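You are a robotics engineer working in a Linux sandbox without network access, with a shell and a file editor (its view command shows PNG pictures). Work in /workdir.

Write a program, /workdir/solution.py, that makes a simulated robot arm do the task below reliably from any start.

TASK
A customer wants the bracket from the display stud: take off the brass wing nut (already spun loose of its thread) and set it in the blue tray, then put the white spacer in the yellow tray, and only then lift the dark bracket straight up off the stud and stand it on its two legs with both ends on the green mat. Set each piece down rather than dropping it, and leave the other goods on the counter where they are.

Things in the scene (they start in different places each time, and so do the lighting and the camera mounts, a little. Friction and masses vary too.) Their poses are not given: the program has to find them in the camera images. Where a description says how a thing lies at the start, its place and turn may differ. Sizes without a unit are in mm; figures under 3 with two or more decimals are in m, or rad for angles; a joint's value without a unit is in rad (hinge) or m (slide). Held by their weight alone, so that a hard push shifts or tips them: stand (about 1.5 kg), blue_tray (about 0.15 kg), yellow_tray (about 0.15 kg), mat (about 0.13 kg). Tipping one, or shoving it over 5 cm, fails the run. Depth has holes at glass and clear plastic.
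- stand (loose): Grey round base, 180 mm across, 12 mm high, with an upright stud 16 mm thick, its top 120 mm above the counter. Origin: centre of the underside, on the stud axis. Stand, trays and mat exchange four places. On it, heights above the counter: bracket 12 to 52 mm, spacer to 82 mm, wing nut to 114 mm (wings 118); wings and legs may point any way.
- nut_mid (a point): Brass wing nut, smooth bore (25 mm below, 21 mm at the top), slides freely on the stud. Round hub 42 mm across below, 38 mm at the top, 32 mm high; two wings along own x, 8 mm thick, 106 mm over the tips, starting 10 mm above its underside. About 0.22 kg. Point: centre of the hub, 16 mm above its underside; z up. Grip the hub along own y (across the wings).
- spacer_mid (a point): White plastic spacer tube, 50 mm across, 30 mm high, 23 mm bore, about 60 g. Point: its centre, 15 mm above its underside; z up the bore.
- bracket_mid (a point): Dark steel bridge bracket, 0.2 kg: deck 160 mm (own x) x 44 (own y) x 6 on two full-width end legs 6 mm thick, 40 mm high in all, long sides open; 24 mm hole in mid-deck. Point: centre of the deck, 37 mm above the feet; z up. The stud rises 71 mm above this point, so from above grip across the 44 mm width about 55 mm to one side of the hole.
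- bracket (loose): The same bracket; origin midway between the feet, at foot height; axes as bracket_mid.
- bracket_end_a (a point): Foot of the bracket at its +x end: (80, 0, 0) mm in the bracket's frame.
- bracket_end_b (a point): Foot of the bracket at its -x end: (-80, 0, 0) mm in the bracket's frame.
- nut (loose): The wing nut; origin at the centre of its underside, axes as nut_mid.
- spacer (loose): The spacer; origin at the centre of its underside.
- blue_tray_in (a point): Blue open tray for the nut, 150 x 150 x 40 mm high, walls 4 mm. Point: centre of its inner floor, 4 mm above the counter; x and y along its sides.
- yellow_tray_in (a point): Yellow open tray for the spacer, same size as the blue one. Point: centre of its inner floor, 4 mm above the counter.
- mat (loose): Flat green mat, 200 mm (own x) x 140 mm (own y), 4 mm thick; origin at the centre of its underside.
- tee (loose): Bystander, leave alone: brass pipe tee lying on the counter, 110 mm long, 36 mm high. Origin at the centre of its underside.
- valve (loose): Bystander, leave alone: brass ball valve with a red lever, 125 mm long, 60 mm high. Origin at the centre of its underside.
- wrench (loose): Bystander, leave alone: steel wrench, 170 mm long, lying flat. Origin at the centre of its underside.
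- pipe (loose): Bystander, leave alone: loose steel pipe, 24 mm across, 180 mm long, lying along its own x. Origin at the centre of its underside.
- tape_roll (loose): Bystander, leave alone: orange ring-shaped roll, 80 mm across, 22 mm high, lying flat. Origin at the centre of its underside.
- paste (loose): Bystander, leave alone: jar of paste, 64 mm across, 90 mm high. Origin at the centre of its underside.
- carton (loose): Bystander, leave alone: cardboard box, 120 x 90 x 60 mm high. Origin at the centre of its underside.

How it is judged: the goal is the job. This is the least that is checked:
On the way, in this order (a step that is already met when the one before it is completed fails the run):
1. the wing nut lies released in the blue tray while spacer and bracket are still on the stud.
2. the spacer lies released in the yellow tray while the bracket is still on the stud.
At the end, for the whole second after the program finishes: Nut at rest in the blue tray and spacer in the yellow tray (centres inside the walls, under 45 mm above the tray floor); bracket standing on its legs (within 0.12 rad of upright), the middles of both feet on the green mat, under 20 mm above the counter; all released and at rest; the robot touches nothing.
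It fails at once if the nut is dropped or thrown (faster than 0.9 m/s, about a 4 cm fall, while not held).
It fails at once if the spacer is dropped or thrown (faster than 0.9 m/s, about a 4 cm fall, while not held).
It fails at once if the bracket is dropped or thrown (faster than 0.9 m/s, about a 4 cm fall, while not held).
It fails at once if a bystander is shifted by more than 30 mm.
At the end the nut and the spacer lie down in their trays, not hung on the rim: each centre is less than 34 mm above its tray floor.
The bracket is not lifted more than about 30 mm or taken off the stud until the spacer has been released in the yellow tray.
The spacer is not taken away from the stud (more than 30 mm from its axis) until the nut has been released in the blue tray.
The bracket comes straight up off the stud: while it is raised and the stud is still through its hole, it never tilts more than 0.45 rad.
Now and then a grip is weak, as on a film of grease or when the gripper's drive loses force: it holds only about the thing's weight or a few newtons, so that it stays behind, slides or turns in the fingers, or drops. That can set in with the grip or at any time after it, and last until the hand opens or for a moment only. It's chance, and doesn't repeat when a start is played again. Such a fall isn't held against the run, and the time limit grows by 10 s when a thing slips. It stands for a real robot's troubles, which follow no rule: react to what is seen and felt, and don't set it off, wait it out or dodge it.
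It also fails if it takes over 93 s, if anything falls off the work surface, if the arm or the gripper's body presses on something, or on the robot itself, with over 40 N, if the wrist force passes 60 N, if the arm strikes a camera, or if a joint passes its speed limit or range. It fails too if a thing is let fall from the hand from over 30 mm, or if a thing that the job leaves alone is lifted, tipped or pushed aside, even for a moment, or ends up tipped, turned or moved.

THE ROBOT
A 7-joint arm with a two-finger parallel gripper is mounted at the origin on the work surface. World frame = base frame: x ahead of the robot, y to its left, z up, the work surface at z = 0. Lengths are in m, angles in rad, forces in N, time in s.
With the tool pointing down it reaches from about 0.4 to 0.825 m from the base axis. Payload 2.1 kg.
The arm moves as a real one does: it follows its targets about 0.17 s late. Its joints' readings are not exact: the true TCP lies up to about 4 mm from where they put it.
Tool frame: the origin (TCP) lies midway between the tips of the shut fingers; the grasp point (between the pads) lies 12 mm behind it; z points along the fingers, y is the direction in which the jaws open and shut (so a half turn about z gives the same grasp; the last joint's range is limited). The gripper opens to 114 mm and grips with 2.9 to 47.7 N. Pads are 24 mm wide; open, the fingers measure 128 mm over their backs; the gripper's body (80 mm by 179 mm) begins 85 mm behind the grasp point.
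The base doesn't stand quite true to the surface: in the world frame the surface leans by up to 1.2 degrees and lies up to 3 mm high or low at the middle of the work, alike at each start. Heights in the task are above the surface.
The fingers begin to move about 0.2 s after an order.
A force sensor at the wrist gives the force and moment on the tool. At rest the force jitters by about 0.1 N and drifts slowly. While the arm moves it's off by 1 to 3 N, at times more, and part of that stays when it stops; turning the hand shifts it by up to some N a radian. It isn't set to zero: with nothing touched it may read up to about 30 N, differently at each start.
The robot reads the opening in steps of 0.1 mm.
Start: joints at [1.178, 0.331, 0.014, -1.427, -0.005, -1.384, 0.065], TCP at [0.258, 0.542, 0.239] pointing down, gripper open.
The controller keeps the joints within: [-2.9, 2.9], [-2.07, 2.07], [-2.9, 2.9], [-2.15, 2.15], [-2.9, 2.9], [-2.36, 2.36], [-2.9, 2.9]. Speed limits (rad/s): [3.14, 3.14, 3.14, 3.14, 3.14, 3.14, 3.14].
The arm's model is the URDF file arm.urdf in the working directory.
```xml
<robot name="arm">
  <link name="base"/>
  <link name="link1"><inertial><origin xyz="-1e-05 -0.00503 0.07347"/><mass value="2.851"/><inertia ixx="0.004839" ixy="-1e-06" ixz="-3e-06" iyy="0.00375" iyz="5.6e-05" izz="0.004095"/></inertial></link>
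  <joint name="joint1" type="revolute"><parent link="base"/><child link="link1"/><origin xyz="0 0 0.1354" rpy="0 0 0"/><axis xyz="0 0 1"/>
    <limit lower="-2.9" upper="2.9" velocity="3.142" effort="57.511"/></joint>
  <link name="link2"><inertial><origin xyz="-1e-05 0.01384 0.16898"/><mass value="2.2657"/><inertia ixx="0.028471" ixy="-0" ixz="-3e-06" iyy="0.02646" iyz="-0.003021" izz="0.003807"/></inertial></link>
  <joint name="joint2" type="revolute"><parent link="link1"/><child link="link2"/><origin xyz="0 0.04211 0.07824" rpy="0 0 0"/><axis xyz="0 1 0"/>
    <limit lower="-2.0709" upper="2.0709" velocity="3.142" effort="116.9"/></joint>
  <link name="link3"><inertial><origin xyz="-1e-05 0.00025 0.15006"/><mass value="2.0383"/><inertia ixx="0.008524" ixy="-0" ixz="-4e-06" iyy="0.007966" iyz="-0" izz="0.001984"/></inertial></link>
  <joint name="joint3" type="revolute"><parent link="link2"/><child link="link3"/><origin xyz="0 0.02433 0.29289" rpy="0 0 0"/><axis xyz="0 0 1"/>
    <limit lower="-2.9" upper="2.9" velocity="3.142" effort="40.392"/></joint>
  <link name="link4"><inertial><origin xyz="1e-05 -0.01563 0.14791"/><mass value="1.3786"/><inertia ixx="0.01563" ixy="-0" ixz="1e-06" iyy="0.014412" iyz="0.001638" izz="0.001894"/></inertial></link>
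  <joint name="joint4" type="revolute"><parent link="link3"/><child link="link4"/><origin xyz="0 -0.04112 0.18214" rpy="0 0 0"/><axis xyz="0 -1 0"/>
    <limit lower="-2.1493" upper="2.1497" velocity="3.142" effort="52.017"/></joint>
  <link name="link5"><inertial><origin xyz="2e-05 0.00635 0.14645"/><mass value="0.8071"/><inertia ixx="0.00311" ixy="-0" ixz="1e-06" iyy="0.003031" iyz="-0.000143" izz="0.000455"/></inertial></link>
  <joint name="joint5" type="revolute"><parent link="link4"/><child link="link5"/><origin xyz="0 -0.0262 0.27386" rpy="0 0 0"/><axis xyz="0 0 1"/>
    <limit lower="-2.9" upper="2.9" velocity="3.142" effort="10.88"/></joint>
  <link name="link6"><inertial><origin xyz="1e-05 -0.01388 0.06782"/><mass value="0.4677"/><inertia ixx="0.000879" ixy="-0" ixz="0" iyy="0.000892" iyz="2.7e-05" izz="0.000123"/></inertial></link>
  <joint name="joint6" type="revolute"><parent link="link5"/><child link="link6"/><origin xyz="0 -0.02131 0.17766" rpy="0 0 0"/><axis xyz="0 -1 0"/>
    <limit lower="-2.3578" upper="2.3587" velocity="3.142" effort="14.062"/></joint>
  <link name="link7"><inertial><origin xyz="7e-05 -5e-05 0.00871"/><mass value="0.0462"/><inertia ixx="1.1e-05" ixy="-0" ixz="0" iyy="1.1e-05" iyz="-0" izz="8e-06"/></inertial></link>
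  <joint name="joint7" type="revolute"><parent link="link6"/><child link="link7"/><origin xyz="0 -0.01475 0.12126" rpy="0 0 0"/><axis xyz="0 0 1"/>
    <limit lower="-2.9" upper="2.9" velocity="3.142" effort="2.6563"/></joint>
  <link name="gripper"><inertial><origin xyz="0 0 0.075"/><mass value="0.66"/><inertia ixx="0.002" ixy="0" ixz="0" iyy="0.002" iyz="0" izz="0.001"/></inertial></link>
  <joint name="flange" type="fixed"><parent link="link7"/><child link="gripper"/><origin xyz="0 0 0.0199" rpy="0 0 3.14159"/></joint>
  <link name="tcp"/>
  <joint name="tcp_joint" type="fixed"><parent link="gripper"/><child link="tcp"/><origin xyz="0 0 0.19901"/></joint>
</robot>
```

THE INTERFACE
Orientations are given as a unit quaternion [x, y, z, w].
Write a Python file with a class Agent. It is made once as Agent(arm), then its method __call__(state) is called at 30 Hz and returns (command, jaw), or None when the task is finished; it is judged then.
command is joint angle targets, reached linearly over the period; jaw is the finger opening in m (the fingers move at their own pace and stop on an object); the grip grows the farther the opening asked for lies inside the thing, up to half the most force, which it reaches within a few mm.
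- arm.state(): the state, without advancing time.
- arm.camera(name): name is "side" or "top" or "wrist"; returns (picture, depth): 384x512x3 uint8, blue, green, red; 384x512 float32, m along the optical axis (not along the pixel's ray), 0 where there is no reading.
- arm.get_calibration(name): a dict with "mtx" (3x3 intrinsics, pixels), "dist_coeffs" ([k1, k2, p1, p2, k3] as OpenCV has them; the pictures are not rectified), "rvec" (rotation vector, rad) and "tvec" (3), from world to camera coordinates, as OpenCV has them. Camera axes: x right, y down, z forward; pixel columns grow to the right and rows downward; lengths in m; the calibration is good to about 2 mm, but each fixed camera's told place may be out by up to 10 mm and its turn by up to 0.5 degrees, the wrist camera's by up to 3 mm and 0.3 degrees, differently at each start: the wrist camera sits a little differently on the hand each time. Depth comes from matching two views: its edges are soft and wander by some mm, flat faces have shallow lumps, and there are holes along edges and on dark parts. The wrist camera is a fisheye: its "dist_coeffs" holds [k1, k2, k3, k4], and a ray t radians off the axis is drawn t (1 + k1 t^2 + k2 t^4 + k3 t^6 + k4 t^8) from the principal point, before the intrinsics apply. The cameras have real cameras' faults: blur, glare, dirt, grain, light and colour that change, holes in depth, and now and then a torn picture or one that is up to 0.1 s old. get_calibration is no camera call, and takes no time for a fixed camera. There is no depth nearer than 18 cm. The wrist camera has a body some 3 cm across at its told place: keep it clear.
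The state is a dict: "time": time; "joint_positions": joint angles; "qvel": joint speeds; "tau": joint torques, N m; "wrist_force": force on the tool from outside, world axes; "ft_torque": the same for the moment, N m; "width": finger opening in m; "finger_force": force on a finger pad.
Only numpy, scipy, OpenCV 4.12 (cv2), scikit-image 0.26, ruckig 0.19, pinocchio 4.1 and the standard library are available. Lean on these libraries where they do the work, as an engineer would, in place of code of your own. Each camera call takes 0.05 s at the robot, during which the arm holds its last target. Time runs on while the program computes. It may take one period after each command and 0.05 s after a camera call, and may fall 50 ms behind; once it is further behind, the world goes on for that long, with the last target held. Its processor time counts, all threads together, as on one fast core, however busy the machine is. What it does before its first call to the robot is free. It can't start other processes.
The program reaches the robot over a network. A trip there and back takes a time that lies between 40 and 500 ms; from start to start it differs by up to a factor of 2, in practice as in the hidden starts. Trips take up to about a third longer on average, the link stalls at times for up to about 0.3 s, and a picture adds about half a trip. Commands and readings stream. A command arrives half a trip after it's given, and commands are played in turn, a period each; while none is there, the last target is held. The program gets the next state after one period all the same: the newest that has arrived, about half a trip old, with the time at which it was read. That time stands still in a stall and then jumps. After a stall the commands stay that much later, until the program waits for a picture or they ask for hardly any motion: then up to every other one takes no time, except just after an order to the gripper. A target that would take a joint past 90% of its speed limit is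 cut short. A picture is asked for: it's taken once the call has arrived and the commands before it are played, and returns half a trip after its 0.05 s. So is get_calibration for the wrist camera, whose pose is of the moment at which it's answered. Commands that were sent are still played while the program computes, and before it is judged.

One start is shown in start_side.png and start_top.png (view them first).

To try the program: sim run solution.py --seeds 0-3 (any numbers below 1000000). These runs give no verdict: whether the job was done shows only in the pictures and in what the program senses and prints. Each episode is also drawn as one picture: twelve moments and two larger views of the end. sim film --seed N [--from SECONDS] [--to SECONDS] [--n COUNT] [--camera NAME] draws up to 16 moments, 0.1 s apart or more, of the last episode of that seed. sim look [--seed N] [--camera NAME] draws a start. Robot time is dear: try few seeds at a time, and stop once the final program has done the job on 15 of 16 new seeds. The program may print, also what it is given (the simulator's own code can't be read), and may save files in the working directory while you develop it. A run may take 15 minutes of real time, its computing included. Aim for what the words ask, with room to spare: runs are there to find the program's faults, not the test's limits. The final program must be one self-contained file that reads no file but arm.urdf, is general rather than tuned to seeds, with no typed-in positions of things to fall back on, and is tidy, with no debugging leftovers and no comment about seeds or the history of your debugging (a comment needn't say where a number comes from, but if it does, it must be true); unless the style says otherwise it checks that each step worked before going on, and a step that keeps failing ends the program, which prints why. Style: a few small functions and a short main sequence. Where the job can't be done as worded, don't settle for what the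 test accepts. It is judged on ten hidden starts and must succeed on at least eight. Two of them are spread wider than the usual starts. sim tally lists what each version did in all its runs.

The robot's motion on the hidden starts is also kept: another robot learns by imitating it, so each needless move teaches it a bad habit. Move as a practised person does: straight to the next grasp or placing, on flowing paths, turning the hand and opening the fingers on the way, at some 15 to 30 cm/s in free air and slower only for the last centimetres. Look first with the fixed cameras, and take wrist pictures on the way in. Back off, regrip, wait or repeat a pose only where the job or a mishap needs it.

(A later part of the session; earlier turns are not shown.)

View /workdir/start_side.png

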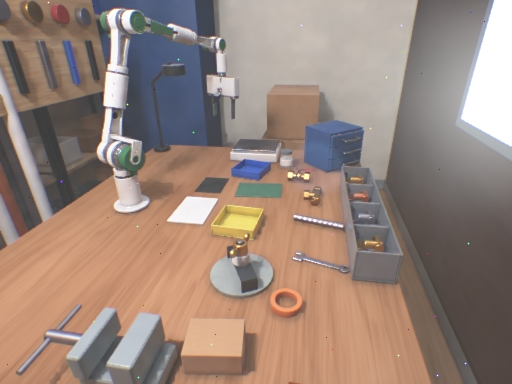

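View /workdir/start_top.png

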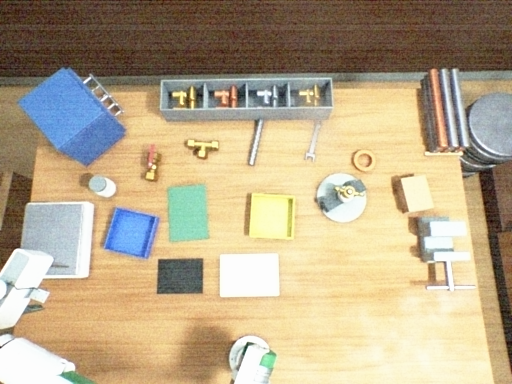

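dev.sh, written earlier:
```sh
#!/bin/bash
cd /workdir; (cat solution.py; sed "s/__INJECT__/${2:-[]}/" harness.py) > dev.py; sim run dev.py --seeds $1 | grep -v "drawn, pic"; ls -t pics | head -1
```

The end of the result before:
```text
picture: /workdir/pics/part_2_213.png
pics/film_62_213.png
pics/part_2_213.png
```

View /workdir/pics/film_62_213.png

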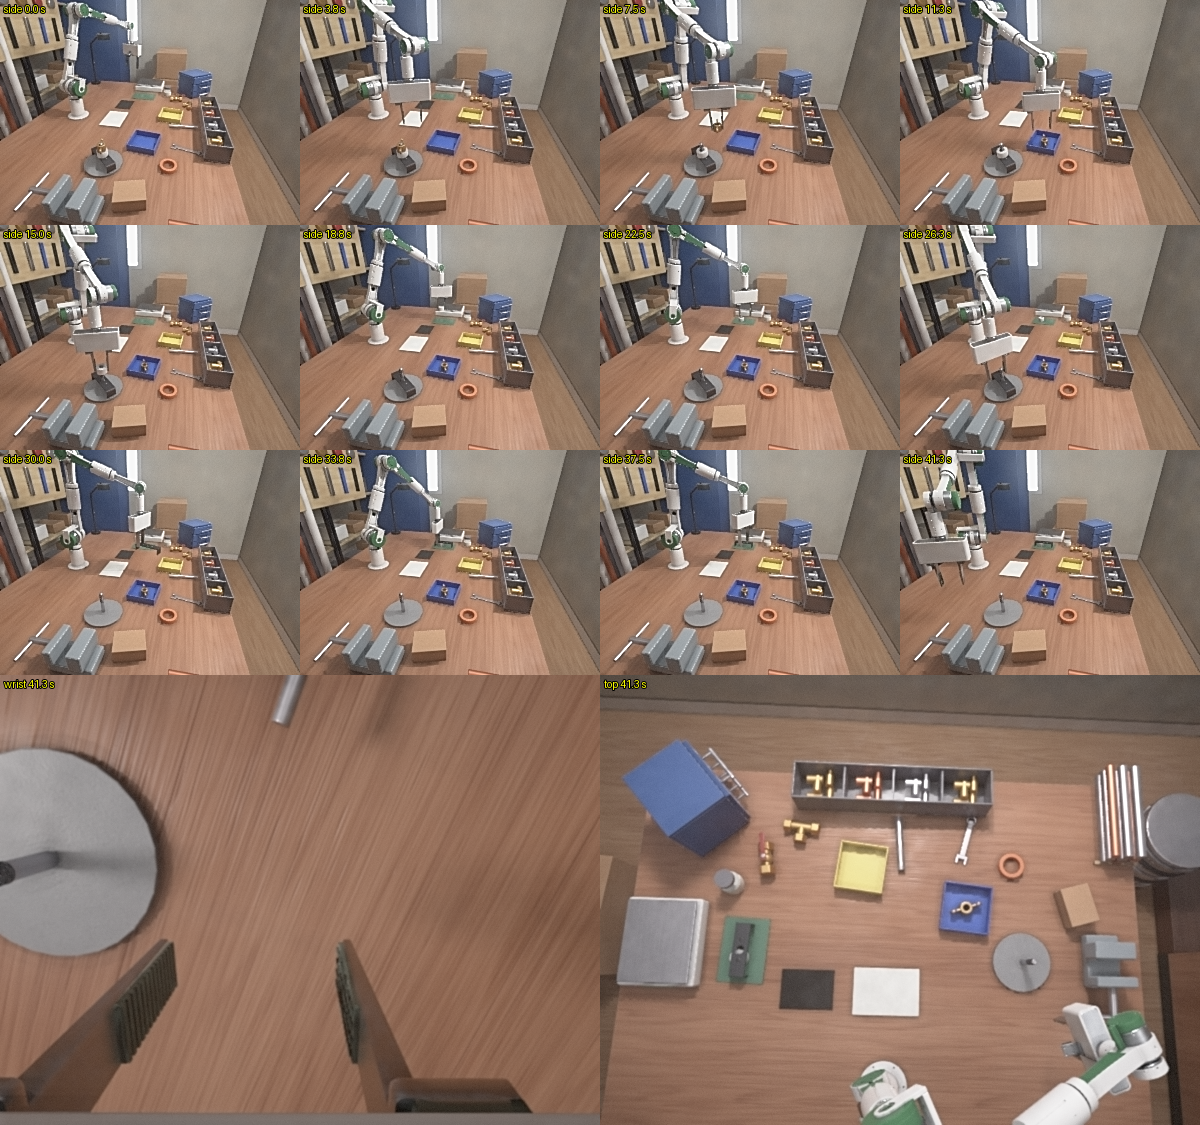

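```bash
cd /workdir && cat solution.py && cat t3.py t7.py ed.py && ls looks pics | head -80
```

```bash
cd /workdir && sim look --seed 213 --camera top
```

```text
"""Take the wing nut, the spacer and the bracket off the stud and set each in its place.

The top camera finds everything roughly; a wrist picture on the way in fixes each grasp
and each placing. Things are found by matching their outline on a height map, which also
works in the dark. A pose is [x, y, yaw] for a thing and [x, y, z, yaw] for the hand,
which points down. Whatever takes time is a generator yielding one command a period.
"""
from collections import deque
from dataclasses import dataclass

import cv2
import numpy as np
import pinocchio as pin
from scipy.optimize import least_squares

DT = 1 / 30
FAST, NEAR, SLOW, CREEP = 0.28, 0.18, 0.07, 0.015    # speeds, m/s
TURN = 1.3                # rad/s
HOVER = 0.175             # fingertips here carry any piece clear of the stud
CLEAR = 0.115             # ... and here clear of the loose goods
REACH = (0.43, 0.79)      # easy reach from the base axis
TWIST = 2.4               # easy turn of the hand against the arm
SHUT = 0.018              # jaw order for a grip: inside every piece, outside the stud
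ROOM = 0.032              # jaw opening beyond a piece's width
ASIDE = 0.055             # this far back from a thing the fingers hide little around it
FLOOR = 0.004             # thickness of the mat and of the tray floors
CORNER, EXTENT = np.array([0.15, -0.8]), np.array([0.8, 1.6])    # mapped area
MIDDLE = np.r_[CORNER + EXTENT / 2, 0]
BORDER = 0.014            # width of the strip round an outline that should be free


class Failure(Exception):
    """The job cannot go on."""


class Mishap(Exception):
    """This try went wrong; the hand is empty and can try again."""


# ---------------------------------------------------------------- the things

def box(length, width):
    """Outline as a function: signed distance from it, negative inside."""
    return lambda x, y: np.maximum(abs(x) - length / 2, abs(y) - width / 2)


def disc(diameter):
    return lambda x, y: np.hypot(x, y) - diameter / 2


def winged_hub(x, y):
    return np.minimum(disc(0.04)(x, y), box(0.106, 0.008)(x, y))


def rim(x, y):
    return abs(box(0.146, 0.146)(x, y)) - 0.004


@dataclass(frozen=True)
class Piece:
    name: str
    outline: object
    width: float        # between the fingers
    bottom: float       # on the stud: heights of its underside, its top and the fingertips
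    top: float
    tip: float
    offset: float       # on the stud it is gripped this far to one side of the hole
    colour: str         # of its place
    place: object       # outline of its place
    ends: float         # it lies well if the points this far along it both ways ...
    margin: float       # ... are this far inside the outline of its place


TRAY, MAT, BASE, STUD = box(0.15, 0.15), box(0.2, 0.14), disc(0.18), disc(0.016)
NUT = Piece("nut", winged_hub, 0.042, 0.082, 0.114, 0.089, 0, "blue", TRAY, 0.048, 0.004)
SPACER = Piece("spacer", disc(0.05), 0.050, 0.052, 0.082, 0.058, 0, "yellow", TRAY, 0, 0.016)
BRACKET = Piece("bracket", box(0.16, 0.044), 0.044, 0.012, 0.052, 0.037, 0.055, "green", MAT,
                0.080, 0.008)
PIECES = (NUT, SPACER, BRACKET)
# How a fallen piece may look from above, and the grips (turn, width) that each way allows.
FALLEN = {NUT: {NUT.outline: [(0, 0.042), (-0.3, 0.042), (0.3, 0.042)]},
          SPACER: {SPACER.outline: [(turn * np.pi / 8, 0.05) for turn in range(8)],
                   box(0.05, 0.03): [(0, 0.03), (np.pi / 2, 0.05)]},
          BRACKET: {BRACKET.outline: [(0, 0.044)]}}


def heading(yaw):
    return np.array([np.cos(yaw), np.sin(yaw)])


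def local(xy, pose):
    """Coordinates of points along and across a thing at pose."""
    return (xy - pose[:2]) @ heading(pose[2]), (xy - pose[:2]) @ heading(pose[2] + np.pi / 2)


def lies_in_place(view, piece, pose, place):
    """Well inside its tray or mat, and not propped up on anything."""
    ends = pose[:2] + np.outer([-1, 1], piece.ends * heading(pose[2]))
    return (piece.place(*local(ends, place)).max() < -piece.margin
            and view.level(piece.outline, pose, 85) < (0.05 if piece is BRACKET else 0.058))


# ---------------------------------------------------------------- seeing

def fit_counter(points, tolerance):
    """Plane z = a x + b y + c of the counter, under the mat and the other thin things."""
    points = points[::23]
    points = points[abs(points[:, 2]) < 0.03].astype(float)
    rows = np.c_[points[:, :2], np.ones(len(points))]
    keep = np.ones(len(points), bool)
    for slack in (0.006, 0.003, 0.001, 0, 0, 0):
        plane = np.linalg.lstsq(rows[keep], points[keep, 2], rcond=None)[0]
        error = points[:, 2] - rows @ plane
        keep = (error < tolerance + slack) & (error > -3 * tolerance - slack)
    return plane


def count(mask, stamp):
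    """How much of the mask the stamp covers at each position."""
    return cv2.filter2D(mask, -1, np.float32(stamp), borderType=cv2.BORDER_CONSTANT)


class Camera:
    """Turns pictures into maps with square cells of the given size."""

    def __init__(self, name, calibration, cell):
        self.name, self.cell = name, cell
        pixels = np.float32(np.mgrid[:384, :512][::-1].reshape(2, -1).T[:, None]).copy()
        lens = cv2.fisheye if name == "wrist" else cv2
        xy = lens.undistortPoints(pixels, calibration["mtx"], calibration["dist_coeffs"])[:, 0]
        self.rays = np.c_[xy, np.ones(len(xy), "f4")]
        self.xy = CORNER + (np.dstack(np.indices(np.round(EXTENT / cell).astype(int))) + 0.5) * cell

    def view(self, picture, depth, calibration, ceiling):
        seen = depth > 0
        if self.name == "wrist":    # drop the points that float at steep edges
            around = np.ones((3, 3))
            seen &= cv2.dilate(depth, around) - cv2.erode(np.where(seen, depth, 9), around) < 0.03
        turn = np.float32(cv2.Rodrigues(calibration["rvec"])[0])
        points = (self.rays * depth.reshape(-1, 1) - np.float32(calibration["tvec"])) @ turn
        seen = seen.ravel() & (points[:, 2] < ceiling)
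        for axis in (0, 1):
            seen &= abs(points[:, axis] - CORNER[axis] - EXTENT[axis] / 2) < 0.499 * EXTENT[axis]
        return View(points[seen], picture.reshape(-1, 3)[seen], self.xy, self.cell)


class View:
    """One picture as a map of heights above the counter, NaN where nothing is seen."""

    def __init__(self, points, bgr, xy, cell):
        self.points, self.bgr, self.xy, self.cell = points, bgr, xy, cell
        self.index = np.ravel_multi_index(self.cells(points).T, xy.shape[:2])
        self.plane = fit_counter(points, 0.002 if cell < 0.003 else 0.006)
        self.height = self.map(points[:, 2] - self.counter(points))

    def cells(self, at):
        return ((at[..., :2] - CORNER) / self.cell).astype(int)

    def counter(self, at):
        return at[..., :2] @ self.plane[:2] + self.plane[2]

    def map(self, values):
        grid = np.full(self.xy.shape[:2], np.nan)
        np.fmax.at(grid.reshape(-1), self.index, values)
        return grid

    def around(self, at, radius):
        return tuple(slice(max(i - int(radius / self.cell), 0), i + int(radius / self.cell) + 1)
                     for i in self.cells(at))

    def level(self, outline, pose, share):
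        """A percentile of the heights within an outline."""
        window = self.around(pose, 0.1)
        heights = self.height[window][outline(*local(self.xy[window], pose)) < 0]
        return np.nanpercentile(heights, share) if np.isfinite(heights).any() else 0.0

    def match(self, outline, inside, outside, near, within, turns):
        """Pose of the outline that best parts two masks, and a score of at most 1."""
        size = np.flatnonzero(outline(np.arange(100) * self.cell, 0) < 2.5 * BORDER).max()
        stamp = np.dstack(np.mgrid[-size:size + 1, -size:size + 1]) * self.cell
        window = self.around(near, within + size * self.cell)
        inside, outside = np.float32(inside[window]), np.float32(outside[window])
        xy = self.xy[window]
        allowed, best = np.linalg.norm(xy - near[:2], axis=2) < within, -np.inf
        for yaw in near[2] + np.arange(turns) * np.pi / turns:
            gap = outline(*local(stamp, np.array([0, 0, yaw])))
            body, border = gap < 0, (gap > 0.004) & (gap < BORDER)
            scores = (count(inside, body * 1.0 - border) - count(outside, body))[allowed]
            if scores.max() > best:
                best, pose = scores.max(), np.r_[xy[allowed][scores.argmax()], yaw]
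        close = (outline(*local(xy, pose)) < 2 * BORDER) & (inside + outside > 0)
        return self.refine(outline, pose, xy[close], (inside - outside)[close], body.sum())

    def refine(self, outline, pose, xy, votes, area):
        """Fit the outline's edge finely, and score how full it is and how free its border."""
        edge = abs(outline(*local(xy, pose))) < BORDER
        if edge.sum() < 50:
            return pose, 0.0
        play = np.array([0.01, 0.01, 0.2])
        pose = pose + play * least_squares(
            lambda d: np.tanh(outline(*local(xy[edge], pose + play * d)) / self.cell) + votes[edge],
            np.zeros(3), method="dogbox", bounds=(-1, 1), max_nfev=10).x
        gap = outline(*local(xy, pose))
        body, border = votes[gap < 0], votes[(gap > 0.004) & (gap < BORDER)]
        full, free = body.sum() / max(len(body), area / 2), -border.sum() / (len(border) + 1)
        return pose, full * (1 + free) / 2


def find_coloured(view, piece):
    """The tray or mat for a piece: the low patch that has most of its colour."""
    b, g, r = view.bgr.T / (view.bgr.max(1) + 5.0)
    tint = {"blue": np.minimum(b - r, 2 * (b - g)), "green": np.minimum(g - r, 3 * (g - b)),
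            "yellow": np.minimum(g - b, 2 * g - r - b)}[piece.colour]
    low = abs(view.height) < 0.045
    tint = np.where(low, view.map(tint.clip(0)), 0)
    patch = cv2.blur(tint, (27, 27))
    surroundings = cv2.medianBlur(np.uint8(255 * tint.clip(0, 1)), 75) / 255
    best = np.unravel_index((patch - surroundings).argmax(), tint.shape)
    near, enough = np.r_[view.xy[best], 0], 0.6 * patch[best] + 0.4 * surroundings[best]
    return view.match(piece.place, tint > enough, low & (tint <= enough), near, 0.07, 12)


def find_place(view, piece, near):
    """The same from close by, if it is in view: a tray by its rim, the mat by its thickness."""
    outline, height, band, below = ((MAT, 0.005, 0.003, 0.002) if piece.place is MAT
                                    else (rim, 0.04, 0.007, 0.025))
    pose, score = view.match(outline, abs(view.height - height) < band, view.height < below,
                             near, 0.04, 1)
    return pose if score > 0.45 else near


def find_stand(view):
    """The round base, which the stack partly covers."""
    height = view.height
    base, stack = abs(height - 0.013) < 0.006, abs(height - 0.08) < 0.05
    return view.match(BASE, base + 0.5 * stack, (height < 0.006) | (height > 0.13), MIDDLE, 1, 1)


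def find_on_stud(view, piece, stand, within):
    """A piece where the stack would have it; what is higher hides it."""
    rise = view.height - piece.top
    return view.match(piece.outline, abs(rise) < 0.014, rise < -0.018, stand, within,
                      1 if piece is SPACER else 16)


def find_fallen(view, piece, background, near, within):
    """Pose, score and possible grips of a piece lying anywhere, by what tops the background."""
    new = view.height > np.maximum(background, 0.014)
    old = np.where(view.height < 0.014, 1.0, 0.4 * (np.isfinite(view.height) & ~new))
    return max(((*view.match(outline, new, old, near, within, 12), grips)
                for outline, grips in FALLEN[piece].items()), key=lambda found: found[1])


def bracket_droop(view, hand):
    """How far the held bracket has turned down; a level one is too near to show in depth."""
    along, across = local(view.points[:, :2], hand[[0, 1, 3]])
    below = hand[2] + BRACKET.top - BRACKET.tip - view.points[:, 2]
    deck = (abs(across) < 0.015) & (abs(np.hypot(along, below) - 0.075) < 0.03)
    deck &= (along > -0.02) & (view.points[:, 2] > 0.07)
    return np.median(np.arctan2(below, along)[deck]) if deck.sum() > 600 else 0.0


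# ---------------------------------------------------------------- moving and feeling

class Robot:
    """Straight hand moves, run through a smoothing window so that they flow into each other."""
    WINDOW = np.hanning(14)[1:-1] / np.hanning(14).sum()

    def __init__(self, arm):
        self.arm = arm
        self.model = pin.buildModelFromUrdf("arm.urdf")
        self.data, self.tcp = self.model.createData(), self.model.getFrameId("tcp")
        self.cameras = {name: Camera(name, arm.get_calibration(name), cell)
                        for name, cell in (("top", 0.004), ("wrist", 0.002))}
        self.felt = deque(maxlen=15)
        self.sense(arm.state())
        self.joints, self.jaw = self.state["joint_positions"].copy(), self.state["width"]
        self.hold(self.hand)

    def forward(self, joints):
        pin.framesForwardKinematics(self.model, self.data, joints)
        return self.data.oMf[self.tcp]

    def sense(self, state):
        self.state, tool = state, self.forward(state["joint_positions"])
        self.hand = np.r_[tool.translation, np.arctan2(tool.rotation[1, 0], tool.rotation[0, 0])]
        self.felt.append(np.r_[state["wrist_force"], state["ft_torque"]])
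        if state["finger_force"] > 0.5:
            self.last_held = self.hand

    def load(self, samples=6):
        """Recent force and moment on the tool."""
        return np.median(list(self.felt)[-samples:], axis=0)

    def hold(self, pose):
        self.goal = np.array(pose)
        self.trail = deque([self.goal] * len(self.WINDOW), len(self.WINDOW))

    def step(self):
        self.trail.append(self.goal)
        self.order = self.WINDOW @ self.trail
        self.joints = self.solve(self.order)
        yield self.joints, self.jaw

    def solve(self, pose):
        """Joints for a hand pose, elbow upright; close to the base the hand leans a little."""
        joints, limits = self.joints.copy(), self.model.upperPositionLimit - 0.01
        wanted = pin.rpy.rpyToMatrix(np.pi, 0, pose[3])
        weights = np.diag([1, 1, 1, 0.02, 0.02, 0.02])
        for free in [[0, 1, 3, 4, 5, 6]] * 2 + [[0, 1, 4, 5, 6]] * 3:    # joint 4 may run out
            tool = self.forward(joints)
            error = np.r_[pose[:3] - tool.translation, pin.log3(wanted @ tool.rotation.T)]
            jacobian = pin.computeFrameJacobian(self.model, self.data, joints, self.tcp,
                                                pin.LOCAL_WORLD_ALIGNED)
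            joints[free] += np.linalg.lstsq(weights @ jacobian[:, free], weights @ error)[0]
            joints = joints.clip(-limits, limits)
        if np.linalg.norm(error[:3]) > 0.003 or np.linalg.norm(error[3:]) > 0.2:
            raise Failure(f"{pose.round(3)} is out of reach")
        return joints

    def wait(self, seconds, until=lambda: False):
        """Stand for so long at most; tells whether the condition came true."""
< truncated lines 323-398 >
...       for height, speed in ((z + 0.025, NEAR), (z + 0.005, 0.045)):
            if (yield from self.move_z(min(height, self.goal[2]), speed, resting)):
                self.halt()
                yield from self.wait(0.15)    # a jolt passes, a contact stays
                break
        for height in (z - 0.002, lowest):
            if height < self.goal[2] and ((yield from self.move_z(height, CREEP, resting))
                                          or (yield from self.wait(0.8, resting))):
                break
        self.halt()
        return not self.empty() and abs(self.hand[2] - z) < 0.004


# ---------------------------------------------------------------- knowing where things are

@dataclass
class Grasp:
    hand: np.ndarray
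    opening: float
    hang: float         # of the piece below the fingertips
    offset: float       # of its middle ahead of them
    on_stud: bool


class Scene:
    """The poses of the stand, the pieces and their places, first as the top camera has them."""

    def __init__(self, robot):
        for _ in range(5):
            self.top = robot.look("top")
            self.stand, score = find_stand(self.top)
            places = {piece: find_coloured(self.top, piece) for piece in PIECES}
            if min(score, *(found[1] for found in places.values())) > 0.35:
                break
        else:
            raise Failure("the stand, a tray or the mat is not to be seen")
        self.places = {piece: found[0] for piece, found in places.items()}
        self.poses = {piece: find_on_stud(self.top, piece, self.stand, 0.01)[0] for piece in PIECES}
        self.shift = np.zeros(3)    # from the top camera's positions to the wrist camera's
        self.searched = set()

    def seen_on_stud(self, view, piece):
        """Whether a wrist view shows the piece on the stud; the first one corrects all poses."""
        first = not self.shift.any()
        pose, score = find_on_stud(view, piece, self.stand, 0.04 if first else 0.012)
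        if score < 0.7:
            return False
        if first:
            self.shift[:2] = pose[:2] - self.stand[:2]
            for known in (*self.poses.values(), *self.places.values()):
                known += self.shift
        self.poses[piece], self.stand = pose, pose.copy()
        return True

    def background(self, view, piece, shift):
        """Heights up to which everything but this piece may show on a view's map."""
        unseen = cv2.blur(np.float32(np.isnan(self.top.height)), (7, 7)) > 0.7
        first = cv2.medianBlur(np.float32(np.nan_to_num(self.top.height) + unseen), 3)
        first = cv2.dilate(np.where(first > 0.01, 2 * first + 0.006, 0), np.ones((7, 7)))
        cells = self.top.cells(view.xy - shift[:2]).clip(0, np.subtract(first.shape, 1))
        heights = first[cells[..., 0], cells[..., 1]]
        trays = self.places[NUT], self.places[SPACER]
        for outline, pose in ((BASE, self.stand), (TRAY, trays[0]), (TRAY, trays[1])):
            heights[outline(*local(view.xy, pose)) < 0.02] = 0
        things = [(BASE, self.stand, 0.012), (STUD, self.stand, 0.12)]
        things += [(rim, tray, 0.04) for tray in trays]
        things += [(it.outline, self.poses[it], it.top) for it in PIECES if it is not piece]
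        for outline, pose, height in things:
            covered = outline(*local(view.xy, pose)) < 0.008
            heights[covered] = np.maximum(heights[covered], height + 0.012)
        return heights


def stud_grasp(robot, view, piece, pose):
    pose = robot.any_way(pose) if piece is SPACER else pose
    hand = robot.grasp_pose(pose, view.counter(pose) + piece.tip, piece.offset)
    return Grasp(hand, piece.width + ROOM, piece.tip - piece.bottom, piece.offset, True)


def fallen_grasp(robot, view, piece, middle, grips):
    """Grasp a loose piece near its middle, where the fingers get down farthest."""
    def obstacle(pose, width, room):
        sweep, aside = box(0.028, room / 2 + 0.004), width / 2 + room / 4 + 0.007
        return max(view.level(lambda x, y: sweep(x, y - dy), pose, 92) for dy in (-aside, aside))
    step, top = 0.035 if piece is BRACKET else 0.008, view.level(box(0.05, 0.03), middle, 70)
    options = [(middle + np.r_[slide * heading(middle[2] + turn), turn], width, room)
               for room in (ROOM, 0.016) for slide in (0, -step, step) for turn, width in grips]
    tips = np.array([max(obstacle(*option) + 0.004, top - piece.top + piece.tip, 0.008)
                     for option in options])
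    choice = np.argmax(tips < tips.min() + 0.003)
    (pose, width, room), tip = options[choice], tips[choice]
    if tip > top - 0.005:
        raise Failure(f"there is no room for the fingers beside the {piece.name}")
    hand = robot.grasp_pose(pose, view.counter(pose) + tip)
    offset = (middle[:2] - hand[:2]) @ heading(hand[3])
    return Grasp(hand, width + room, tip - max(top - 0.05, 0), offset, False)


# ---------------------------------------------------------------- the job

def inspect(robot, scene, piece, offset):
    """Look at the piece from above. Returns how to grasp it, or None if it is in its place."""
    pose = robot.any_way(scene.poses[piece]) if piece is SPACER else scene.poses[piece]
    robot.jaw = piece.width + ROOM
    if robot.goal[2] < CLEAR:
        yield from robot.move_z(CLEAR, NEAR)
    yield from robot.move(robot.grasp_pose(pose, HOVER, offset), FAST)
    yield from robot.settle()
    for _ in range(2 if np.linalg.norm(pose[:2] - scene.stand[:2]) < 0.1 else 0):
        view = robot.look("wrist")
        if scene.seen_on_stud(view, piece):
            return stud_grasp(robot, view, piece, scene.poses[piece])
    for _ in range(2):
        view = robot.look("wrist")
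        background = scene.background(view, piece, scene.shift)
        found, score, grips = find_fallen(view, piece, background, pose, 0.2)
        if score > 0.45:
            scene.poses[piece] = found
            if lies_in_place(view, piece, found, find_place(view, piece, scene.places[piece])):
                return None
            return fallen_grasp(robot, view, piece, found, grips)
    yield from search(robot, scene, piece)
    raise Mishap("had to be looked for")


def search(robot, scene, piece):
    """Draw the arm out of the top camera's way and find a piece that has gone astray."""
    side = -1.2 * np.sign(robot.goal[1])
    if piece not in scene.searched:
        scene.searched.add(piece)
        yield from robot.move(np.r_[0.5 * heading(side), HOVER, side], FAST)
        yield from robot.settle()
        view = robot.look("top")
        background = scene.background(view, piece, np.zeros(3))
        background[np.linalg.norm(view.xy - robot.goal[:2], axis=2) < 0.15] = 1
        scene.poses[piece], score, _ = find_fallen(view, piece, background, MIDDLE, 1)
        if score > 0.25:
            return
    raise Failure(f"the {piece.name} is not to be seen, or lies so that it cannot be used")


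def reach(robot, grasp):
    """Bring the open fingers down round the piece."""
    robot.jaw, free, z = grasp.opening, robot.load()[2], grasp.hand[2]

    def blocked():
        return robot.load(1)[2] - free > 6
    yield from robot.move(np.r_[grasp.hand[:2], max(z + 0.05, 0.135), grasp.hand[3]], NEAR)
    if ((yield from robot.move_z(z + 0.025, NEAR, blocked))
            or (yield from robot.move_z(z, SLOW, blocked))
            or (yield from robot.wait(0.35, blocked))):
        robot.halt()
        yield from robot.move_z(HOVER, NEAR)
        raise Mishap("was in the way of a finger")


def grip(robot, grasp):
    """Close until the grip is firm. Returns the load on the tool while it was still empty."""
    for _ in range(3):
        robot.jaw = SHUT
        yield from robot.wait(0.4)
        unloaded = robot.load(4)
        if (yield from robot.wait(0.9, robot.firm)):
            robot.goal = np.r_[robot.hand[:2], robot.goal[2:]]    # where the grip drew the hand
            return unloaded
        yield from robot.release(grasp.opening)
    yield from robot.move_z(HOVER, NEAR)
    raise Mishap("could not be gripped firmly")


def lift(robot, piece, grasp, unloaded):
    """Straight up; back down if the grip gives, the piece binds or the bracket's far end lags."""
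    z, lopsided = grasp.hand[2], grasp.on_stud and piece is BRACKET

    def trouble():
        raised, change = robot.hand[2] - z, robot.load(7) - unloaded
        weight, moment = -change[2], change[3:5] @ heading(grasp.hand[3] + np.pi / 2)
        sagging = lopsided and 0.014 < raised < 0.05 and moment < 0.045 and weight < 1.8
        binding = np.linalg.norm((robot.load(3) - unloaded)[:3]) > 14
        return robot.empty() or sagging or binding or (raised < 0.01 and not robot.firm())
    if ((yield from robot.move_z(z + (0.05 if lopsided else 0.015), SLOW, trouble))
            or (yield from robot.move_z(HOVER + 0.01, NEAR, trouble))):
        robot.hold(robot.order)
        if not robot.empty():
            yield from robot.touch_down(z, z)
        yield from robot.release(grasp.opening)
        yield from robot.move_z(HOVER, NEAR)
        raise Mishap("did not come up properly")


def put(robot, scene, piece, grasp):
    """Carry the piece over, set it down and let go. Tells whether that felt as it should."""
    def hand_at(place, z):
        pose = place if piece is BRACKET else robot.any_way(place)
        return robot.grasp_pose(pose, z, grasp.offset)
    above = hand_at(scene.places[piece], HOVER if piece is BRACKET else CLEAR)
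    if (yield from robot.move(above, FAST, robot.empty)) or (yield from robot.settle(robot.empty)):
        x, y, _, yaw = robot.last_held
        scene.poses[piece] = np.r_[[x, y] + grasp.offset * heading(yaw), yaw]
        raise Mishap("slipped out of the hand")
    view = robot.look("wrist")
    scene.places[piece] = place = find_place(view, piece, scene.places[piece])
    floor = view.counter(place) + FLOOR
    hand = hand_at(place, floor + grasp.hang)
    droop = bracket_droop(view, robot.goal) if grasp.on_stud and piece is BRACKET else 0
    if droop > 0.2:
        yield from lay_down(robot, hand, droop)
    else:
        yield from robot.move(hand + [0, 0, 0.055, 0], NEAR)
    felt_right = yield from robot.touch_down(hand[2], floor)
    yield from robot.release(max(grasp.opening, robot.state["width"] + ROOM))
    scene.poses[piece] = np.r_[place[:2], hand[3]]
    return felt_right


def lay_down(robot, hand, droop):
    """Stand the low end of a drooping bracket on the mat and swing the held end down about it."""
    def pose_at(angle):
        foot = np.array([BRACKET.offset + BRACKET.ends, 0, -0.037])
        ahead, _, up = foot - pin.rpy.rpyToMatrix(0, angle, 0) @ foot
        return hand + np.r_[ahead * heading(hand[3]), up, 0]
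    if droop > 1.4:
        raise Failure("the bracket hangs too steeply in the fingers to be stood on its legs")
    start, free = pose_at(droop), robot.load()[2]
    yield from robot.move(start + [0, 0, 0.02, 0], NEAR)
    yield from robot.touch_down(start[2], start[2])
    extra = (robot.goal[2] - start[2] - 0.0015) / np.sin(droop)    # keeps the foot pressed on
    for angle in np.linspace(droop, 0.1, 12):
        pose = pose_at(angle) + [0, 0, extra * np.sin(angle), 0]
        if (yield from robot.move(pose, SLOW, lambda: robot.load(1)[2] - free > 25)):
            raise Failure("the bracket hangs in the fingers and will not turn back")


def transfer(robot, scene, piece):
    """Bring a piece to its place. Unless it was plainly felt to rest in its tray, look again."""
    for attempt in range(6):
        try:
            grasp = yield from inspect(robot, scene, piece, ASIDE if attempt else piece.offset)
            if grasp is None:
                return
            yield from reach(robot, grasp)
            unloaded = yield from grip(robot, grasp)
            yield from lift(robot, piece, grasp, unloaded)
            felt_right = yield from put(robot, scene, piece, grasp)
            if felt_right and grasp.on_stud and piece.place is TRAY:
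                return
        except Mishap as what:
            print(f"The {piece.name} {what}.")
    raise Failure(f"the {piece.name} could not be brought to its place")


def main(robot):
    scene = Scene(robot)
    for piece in PIECES:
        yield from transfer(robot, scene, piece)
        print(f"The {piece.name} is in its place.")


class Agent:
    def __init__(self, arm):
        cv2.setNumThreads(1)
        self.robot = Robot(arm)
        self.job = main(self.robot)

    def __call__(self, state):
        self.robot.sense(state)
        try:
            return next(self.job, None)
        except Failure as why:
            print("Stopped:", why)
            return None
from t1 import *
D=pickle.load(open(sorted(glob.glob('data/cap_*'))[0],'rb')); k=D['top'][0][2]; c=Camera('top',k,.004)
R=cv2.Rodrigues(k['rvec'])[0]; eye=-R.T@k['tvec']; r=c.rays@R; d=(-eye[2]/r[:,2]); P=eye+r*d[:,None]; d[(P[:,0]>.62)&(P[:,1]>.45)]-=.15; d=d.reshape(384,512).astype('f4')
o=[]
for s in range(10,34):
    im=cv2.imread(f'looks/{s}.png'); v=c.view(im,d,k,.4); sc=[]
    for p in PIECES:
        x,e=find_coloured(v,p); sc.append(round(float(e),2)); m=abs(p.place(*local(P[:,:2],x))).reshape(384,512)<.002; im[m]=(0,0,255)
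    print(s,sc); o.append(im[100:300])
cv2.imwrite('m.png',np.vstack([np.hstack(o[i:i+4]) for i in range(0,24,4)]))
from t2 import *
o=[]
for f in sorted(glob.glob('data/run_*')):
    L,P=pickle.load(open(f,'rb')); v=V(*P[0][2:5]); s,sc=find_stand(v); print(f,s,round(sc,2),[round(float(find_coloured(v,p)[1]),2) for p in PIECES])
    if sc<.5: o.append(crop(v,s,col(v.height,-.005,.02)))
if o: cv2.imwrite('a.png',np.hstack(o))
s=open('solution.py').read()
def rep(a,b):
    global s
    assert s.count(a)==1,(a,s.count(a)); s=s.replace(a,b)
def between(a,b,new):
    global s
    i=s.index(a); j=s.index(b,i); s=s[:i]+new+s[j:]
def save(): open('solution.py','w').write(s)
looks:
10.png
11.png
12.png
13.png
14.png
15.png
16.png
17.png
18.png
19.png
20.png
21.png
22.png
23.png
24.png
25.png
26.png
27.png
28.png
29.png
30.png
31.png
32.png
33.png

pics:
film_10_11.png
film_10_12.png
film_10_13.png
film_10_14.png
film_13_15.png
film_13_16.png
film_13_17.png
film_16_15.png
film_16_16.png
film_16_17.png
film_20_18.png
film_20_19.png
film_20_20.png
film_20_21.png
film_24_22.png
film_24_23.png
film_24_24.png
film_24_25.png
film_32_100.png
film_32_101.png
film_32_102.png
film_32_103.png
film_32_104.png
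film_32_105.png
film_32_106.png
film_32_107.png
film_36_26.png
film_36_27.png
film_36_28.png
film_36_29.png
film_38_30.png
film_38_31.png
film_40_32.png
film_40_33.png
film_43_34.png
film_43_35.png
film_43_36.png
film_46_35.png
film_46_37.png
film_46_38.png
film_4_0.png
film_4_1.png
film_4_2.png
film_4_3.png
film_54_200.png
film_54_201.png
film_54_202.png
film_54_203.png
film_54_204.png
film_54_205.png
film_54_206.png
film_54_207.png
film_62_208.png
```

```text
picture: /workdir/pics/look_29.png
```

View /workdir/pics/look_29.png

```bash
cd /workdir && sed -n 318,402p solution.py; cat harness.py dev.sh; python -c "
import cv2;print(cv2.imread('pics/look_29.png').shape)"
```

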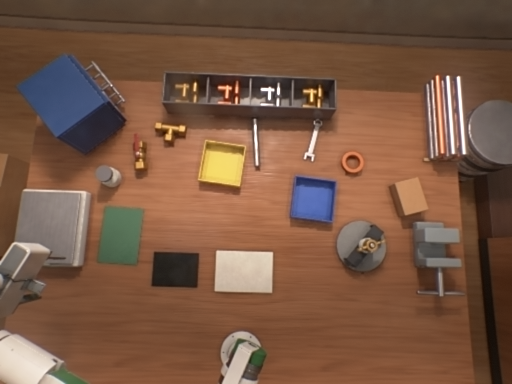

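```text
            raise Failure(f"{pose.round(3)} is out of reach")
        return joints

    def wait(self, seconds, until=lambda: False):
        """Stand for so long at most; tells whether the condition came true."""
        for _ in range(round(seconds / DT)):
            if until():
                return True
            yield from self.step()
        return until()

    def move(self, goal, speed, until=lambda: False):
        """Head for goal, bowing out round the base; tells whether the condition cut it short."""
        way = goal - self.goal
        steps = int(max(np.linalg.norm(way[:3]) / speed, abs(way[3]) / TURN) / DT) + 1
        share = np.linspace(0, 1, steps + 1)[:, None]
        path, bow = self.goal + share * way, 4 * share * (1 - share)
        radii = np.hypot(path[:, 0], path[:, 1])
        i = radii.argmin()
        short = max(min(0.45, radii[0], radii[-1]) - radii[i], 0)
        path[:, :2] += bow * short / max(bow[i, 0], 0.3) * path[i, :2] / radii[i]
        for pose in path[1:]:
            if until():
                return True
            self.goal = pose
            yield from self.step()
        return False

    def move_z(self, z, speed, until=lambda: False):
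        return self.move(np.r_[self.goal[:2], z, self.goal[3]], speed, until)

    def settle(self, until=lambda: False):
        """Let the arm arrive; tells whether the condition came true first."""
        def there():
            return (np.allclose(self.trail[1], self.goal) and abs(self.state["qvel"]).max() < 0.15
                    and np.linalg.norm(self.hand[:3] - self.goal[:3]) < 0.004)
        yield from self.wait(1.5, lambda: there() or until())
        return until()

    def halt(self):
        """Stop a vertical move where the hand is."""
        self.hold(np.r_[self.order[:2], self.hand[2], self.order[3]])

    def look(self, name):
        """A view of what lies below the fingertips."""
        picture, depth = self.arm.camera(name)
        calibration = self.arm.get_calibration(name)
        return self.cameras[name].view(picture, depth, calibration, self.goal[2] - 0.01)

    def grasp_pose(self, pose, z, offset=0.0):
        """Of the equal grasps on a thing, the one in easy reach that needs the least turning."""
        def cost(hand):
            radius, twist = np.hypot(*hand[:2]), abs(hand[3] - np.arctan2(hand[1], hand[0]))
            strain = max(twist - TWIST, 0) + 10 * max(REACH[0] - radius, radius - REACH[1], 0)
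            return abs(hand[3] - self.goal[3]) + 10 * strain
        yaws = pose[2] % np.pi + np.arange(-2, 2) * np.pi
        return min((np.r_[pose[:2] - offset * heading(yaw), z, yaw] for yaw in yaws), key=cost)

    def any_way(self, pose):
        """The pose of a thing whose turn does not matter: as the hand is, if the wrist allows."""
        bearing = np.arctan2(pose[1], pose[0])
        return np.r_[pose[:2], np.clip(self.goal[3], bearing - TWIST, bearing + TWIST)]

    def firm(self):
        return self.state["finger_force"] > 15

    def empty(self):
        return self.state["width"] < SHUT + 0.004

    def release(self, opening):
        self.jaw, loose = opening, min(self.state["width"] + 0.003, opening - 0.003)
        if not (yield from self.wait(2, lambda: self.state["width"] > loose)):
            raise Failure("the gripper does not open")

    def touch_down(self, z, lowest):
        """Lower what is held until it is felt to rest, which should be at z."""
        free = self.load()[2]

        def resting():
            return self.empty() or self.load(1)[2] - free > (3 if self.hand[2] < z + 0.004 else 7)
        for height, speed in ((z + 0.025, NEAR), (z + 0.005, 0.045)):
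            if (yield from self.move_z(min(height, self.goal[2]), speed, resting)):
                self.halt()
                yield from self.wait(0.15)    # a jolt passes, a contact stays
                break

# ---- development harness
import pickle as _pk, time as _tm, traceback as _tb
_Base = Agent
INJECT = __INJECT__
class _Arm:
    def __init__(s, arm, owner): s.arm, s.o = arm, owner
    def state(s): return s.arm.state()
    def camera(s, n): s.last = s.arm.camera(n); return s.last
    def get_calibration(s, n):
        k = s.arm.get_calibration(n)
        if getattr(s, 'last', None) is not None: s.o.pics.append((n, s.o.tag(), *s.last, k, s.arm.state())); s.last = None
        return k
class Agent(_Base):
    def __init__(s, arm):
        s.log, s.pics, s.t0, s.n = [], [], None, 0
        super().__init__(_Arm(arm, s))
    def tag(s):
        g, names, p = s.job, [], ''
        if g.gi_running:
            names = [f.name for f in _tb.extract_stack()]; return [n for n in names if n in ('main','inspect','put','search')][-1]
        while g is not None:
            names.append(g.gi_code.co_name)
            if g.gi_frame and 'piece' in g.gi_frame.f_locals: p = g.gi_frame.f_locals['piece'].name[0]
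            g = g.gi_yieldfrom
        return p + ':' + ([n for n in names if n not in ('step','wait','move','settle')] or [''])[-1]
    def __call__(s, st):
        try: r = super().__call__(st)
        except Exception: print(_tb.format_exc()); r = None
        if r is None:
            n = f'data/run_{_tm.time():.2f}.pkl'; _pk.dump((s.log, s.pics), open(n, 'wb')); print(n); return None
        tag = s.tag(); jaw = r[1]
        if s.n < len(INJECT):
            want, delay, dur, mode = INJECT[s.n]
            if s.t0 is None and tag == want: s.t0 = st['time']; s.w = st['width']
            if s.t0 is not None and st['time'] > s.t0 + delay:
                if st['time'] > s.t0 + delay + dur or jaw > SHUT: s.n += 1; s.t0 = None
                else: jaw = s.w + mode
        s.log.append((st, s.robot.order.copy(), jaw, tag, s.robot.hand[:3].copy()))
        return r[0], jaw
#!/bin/bash
cd /workdir; (cat solution.py; sed "s/__INJECT__/${2:-[]}/" harness.py) > dev.py; sim run dev.py --seeds $1 | grep -v "drawn, pic"; ls -t pics | head -1
(384, 512, 3)
```

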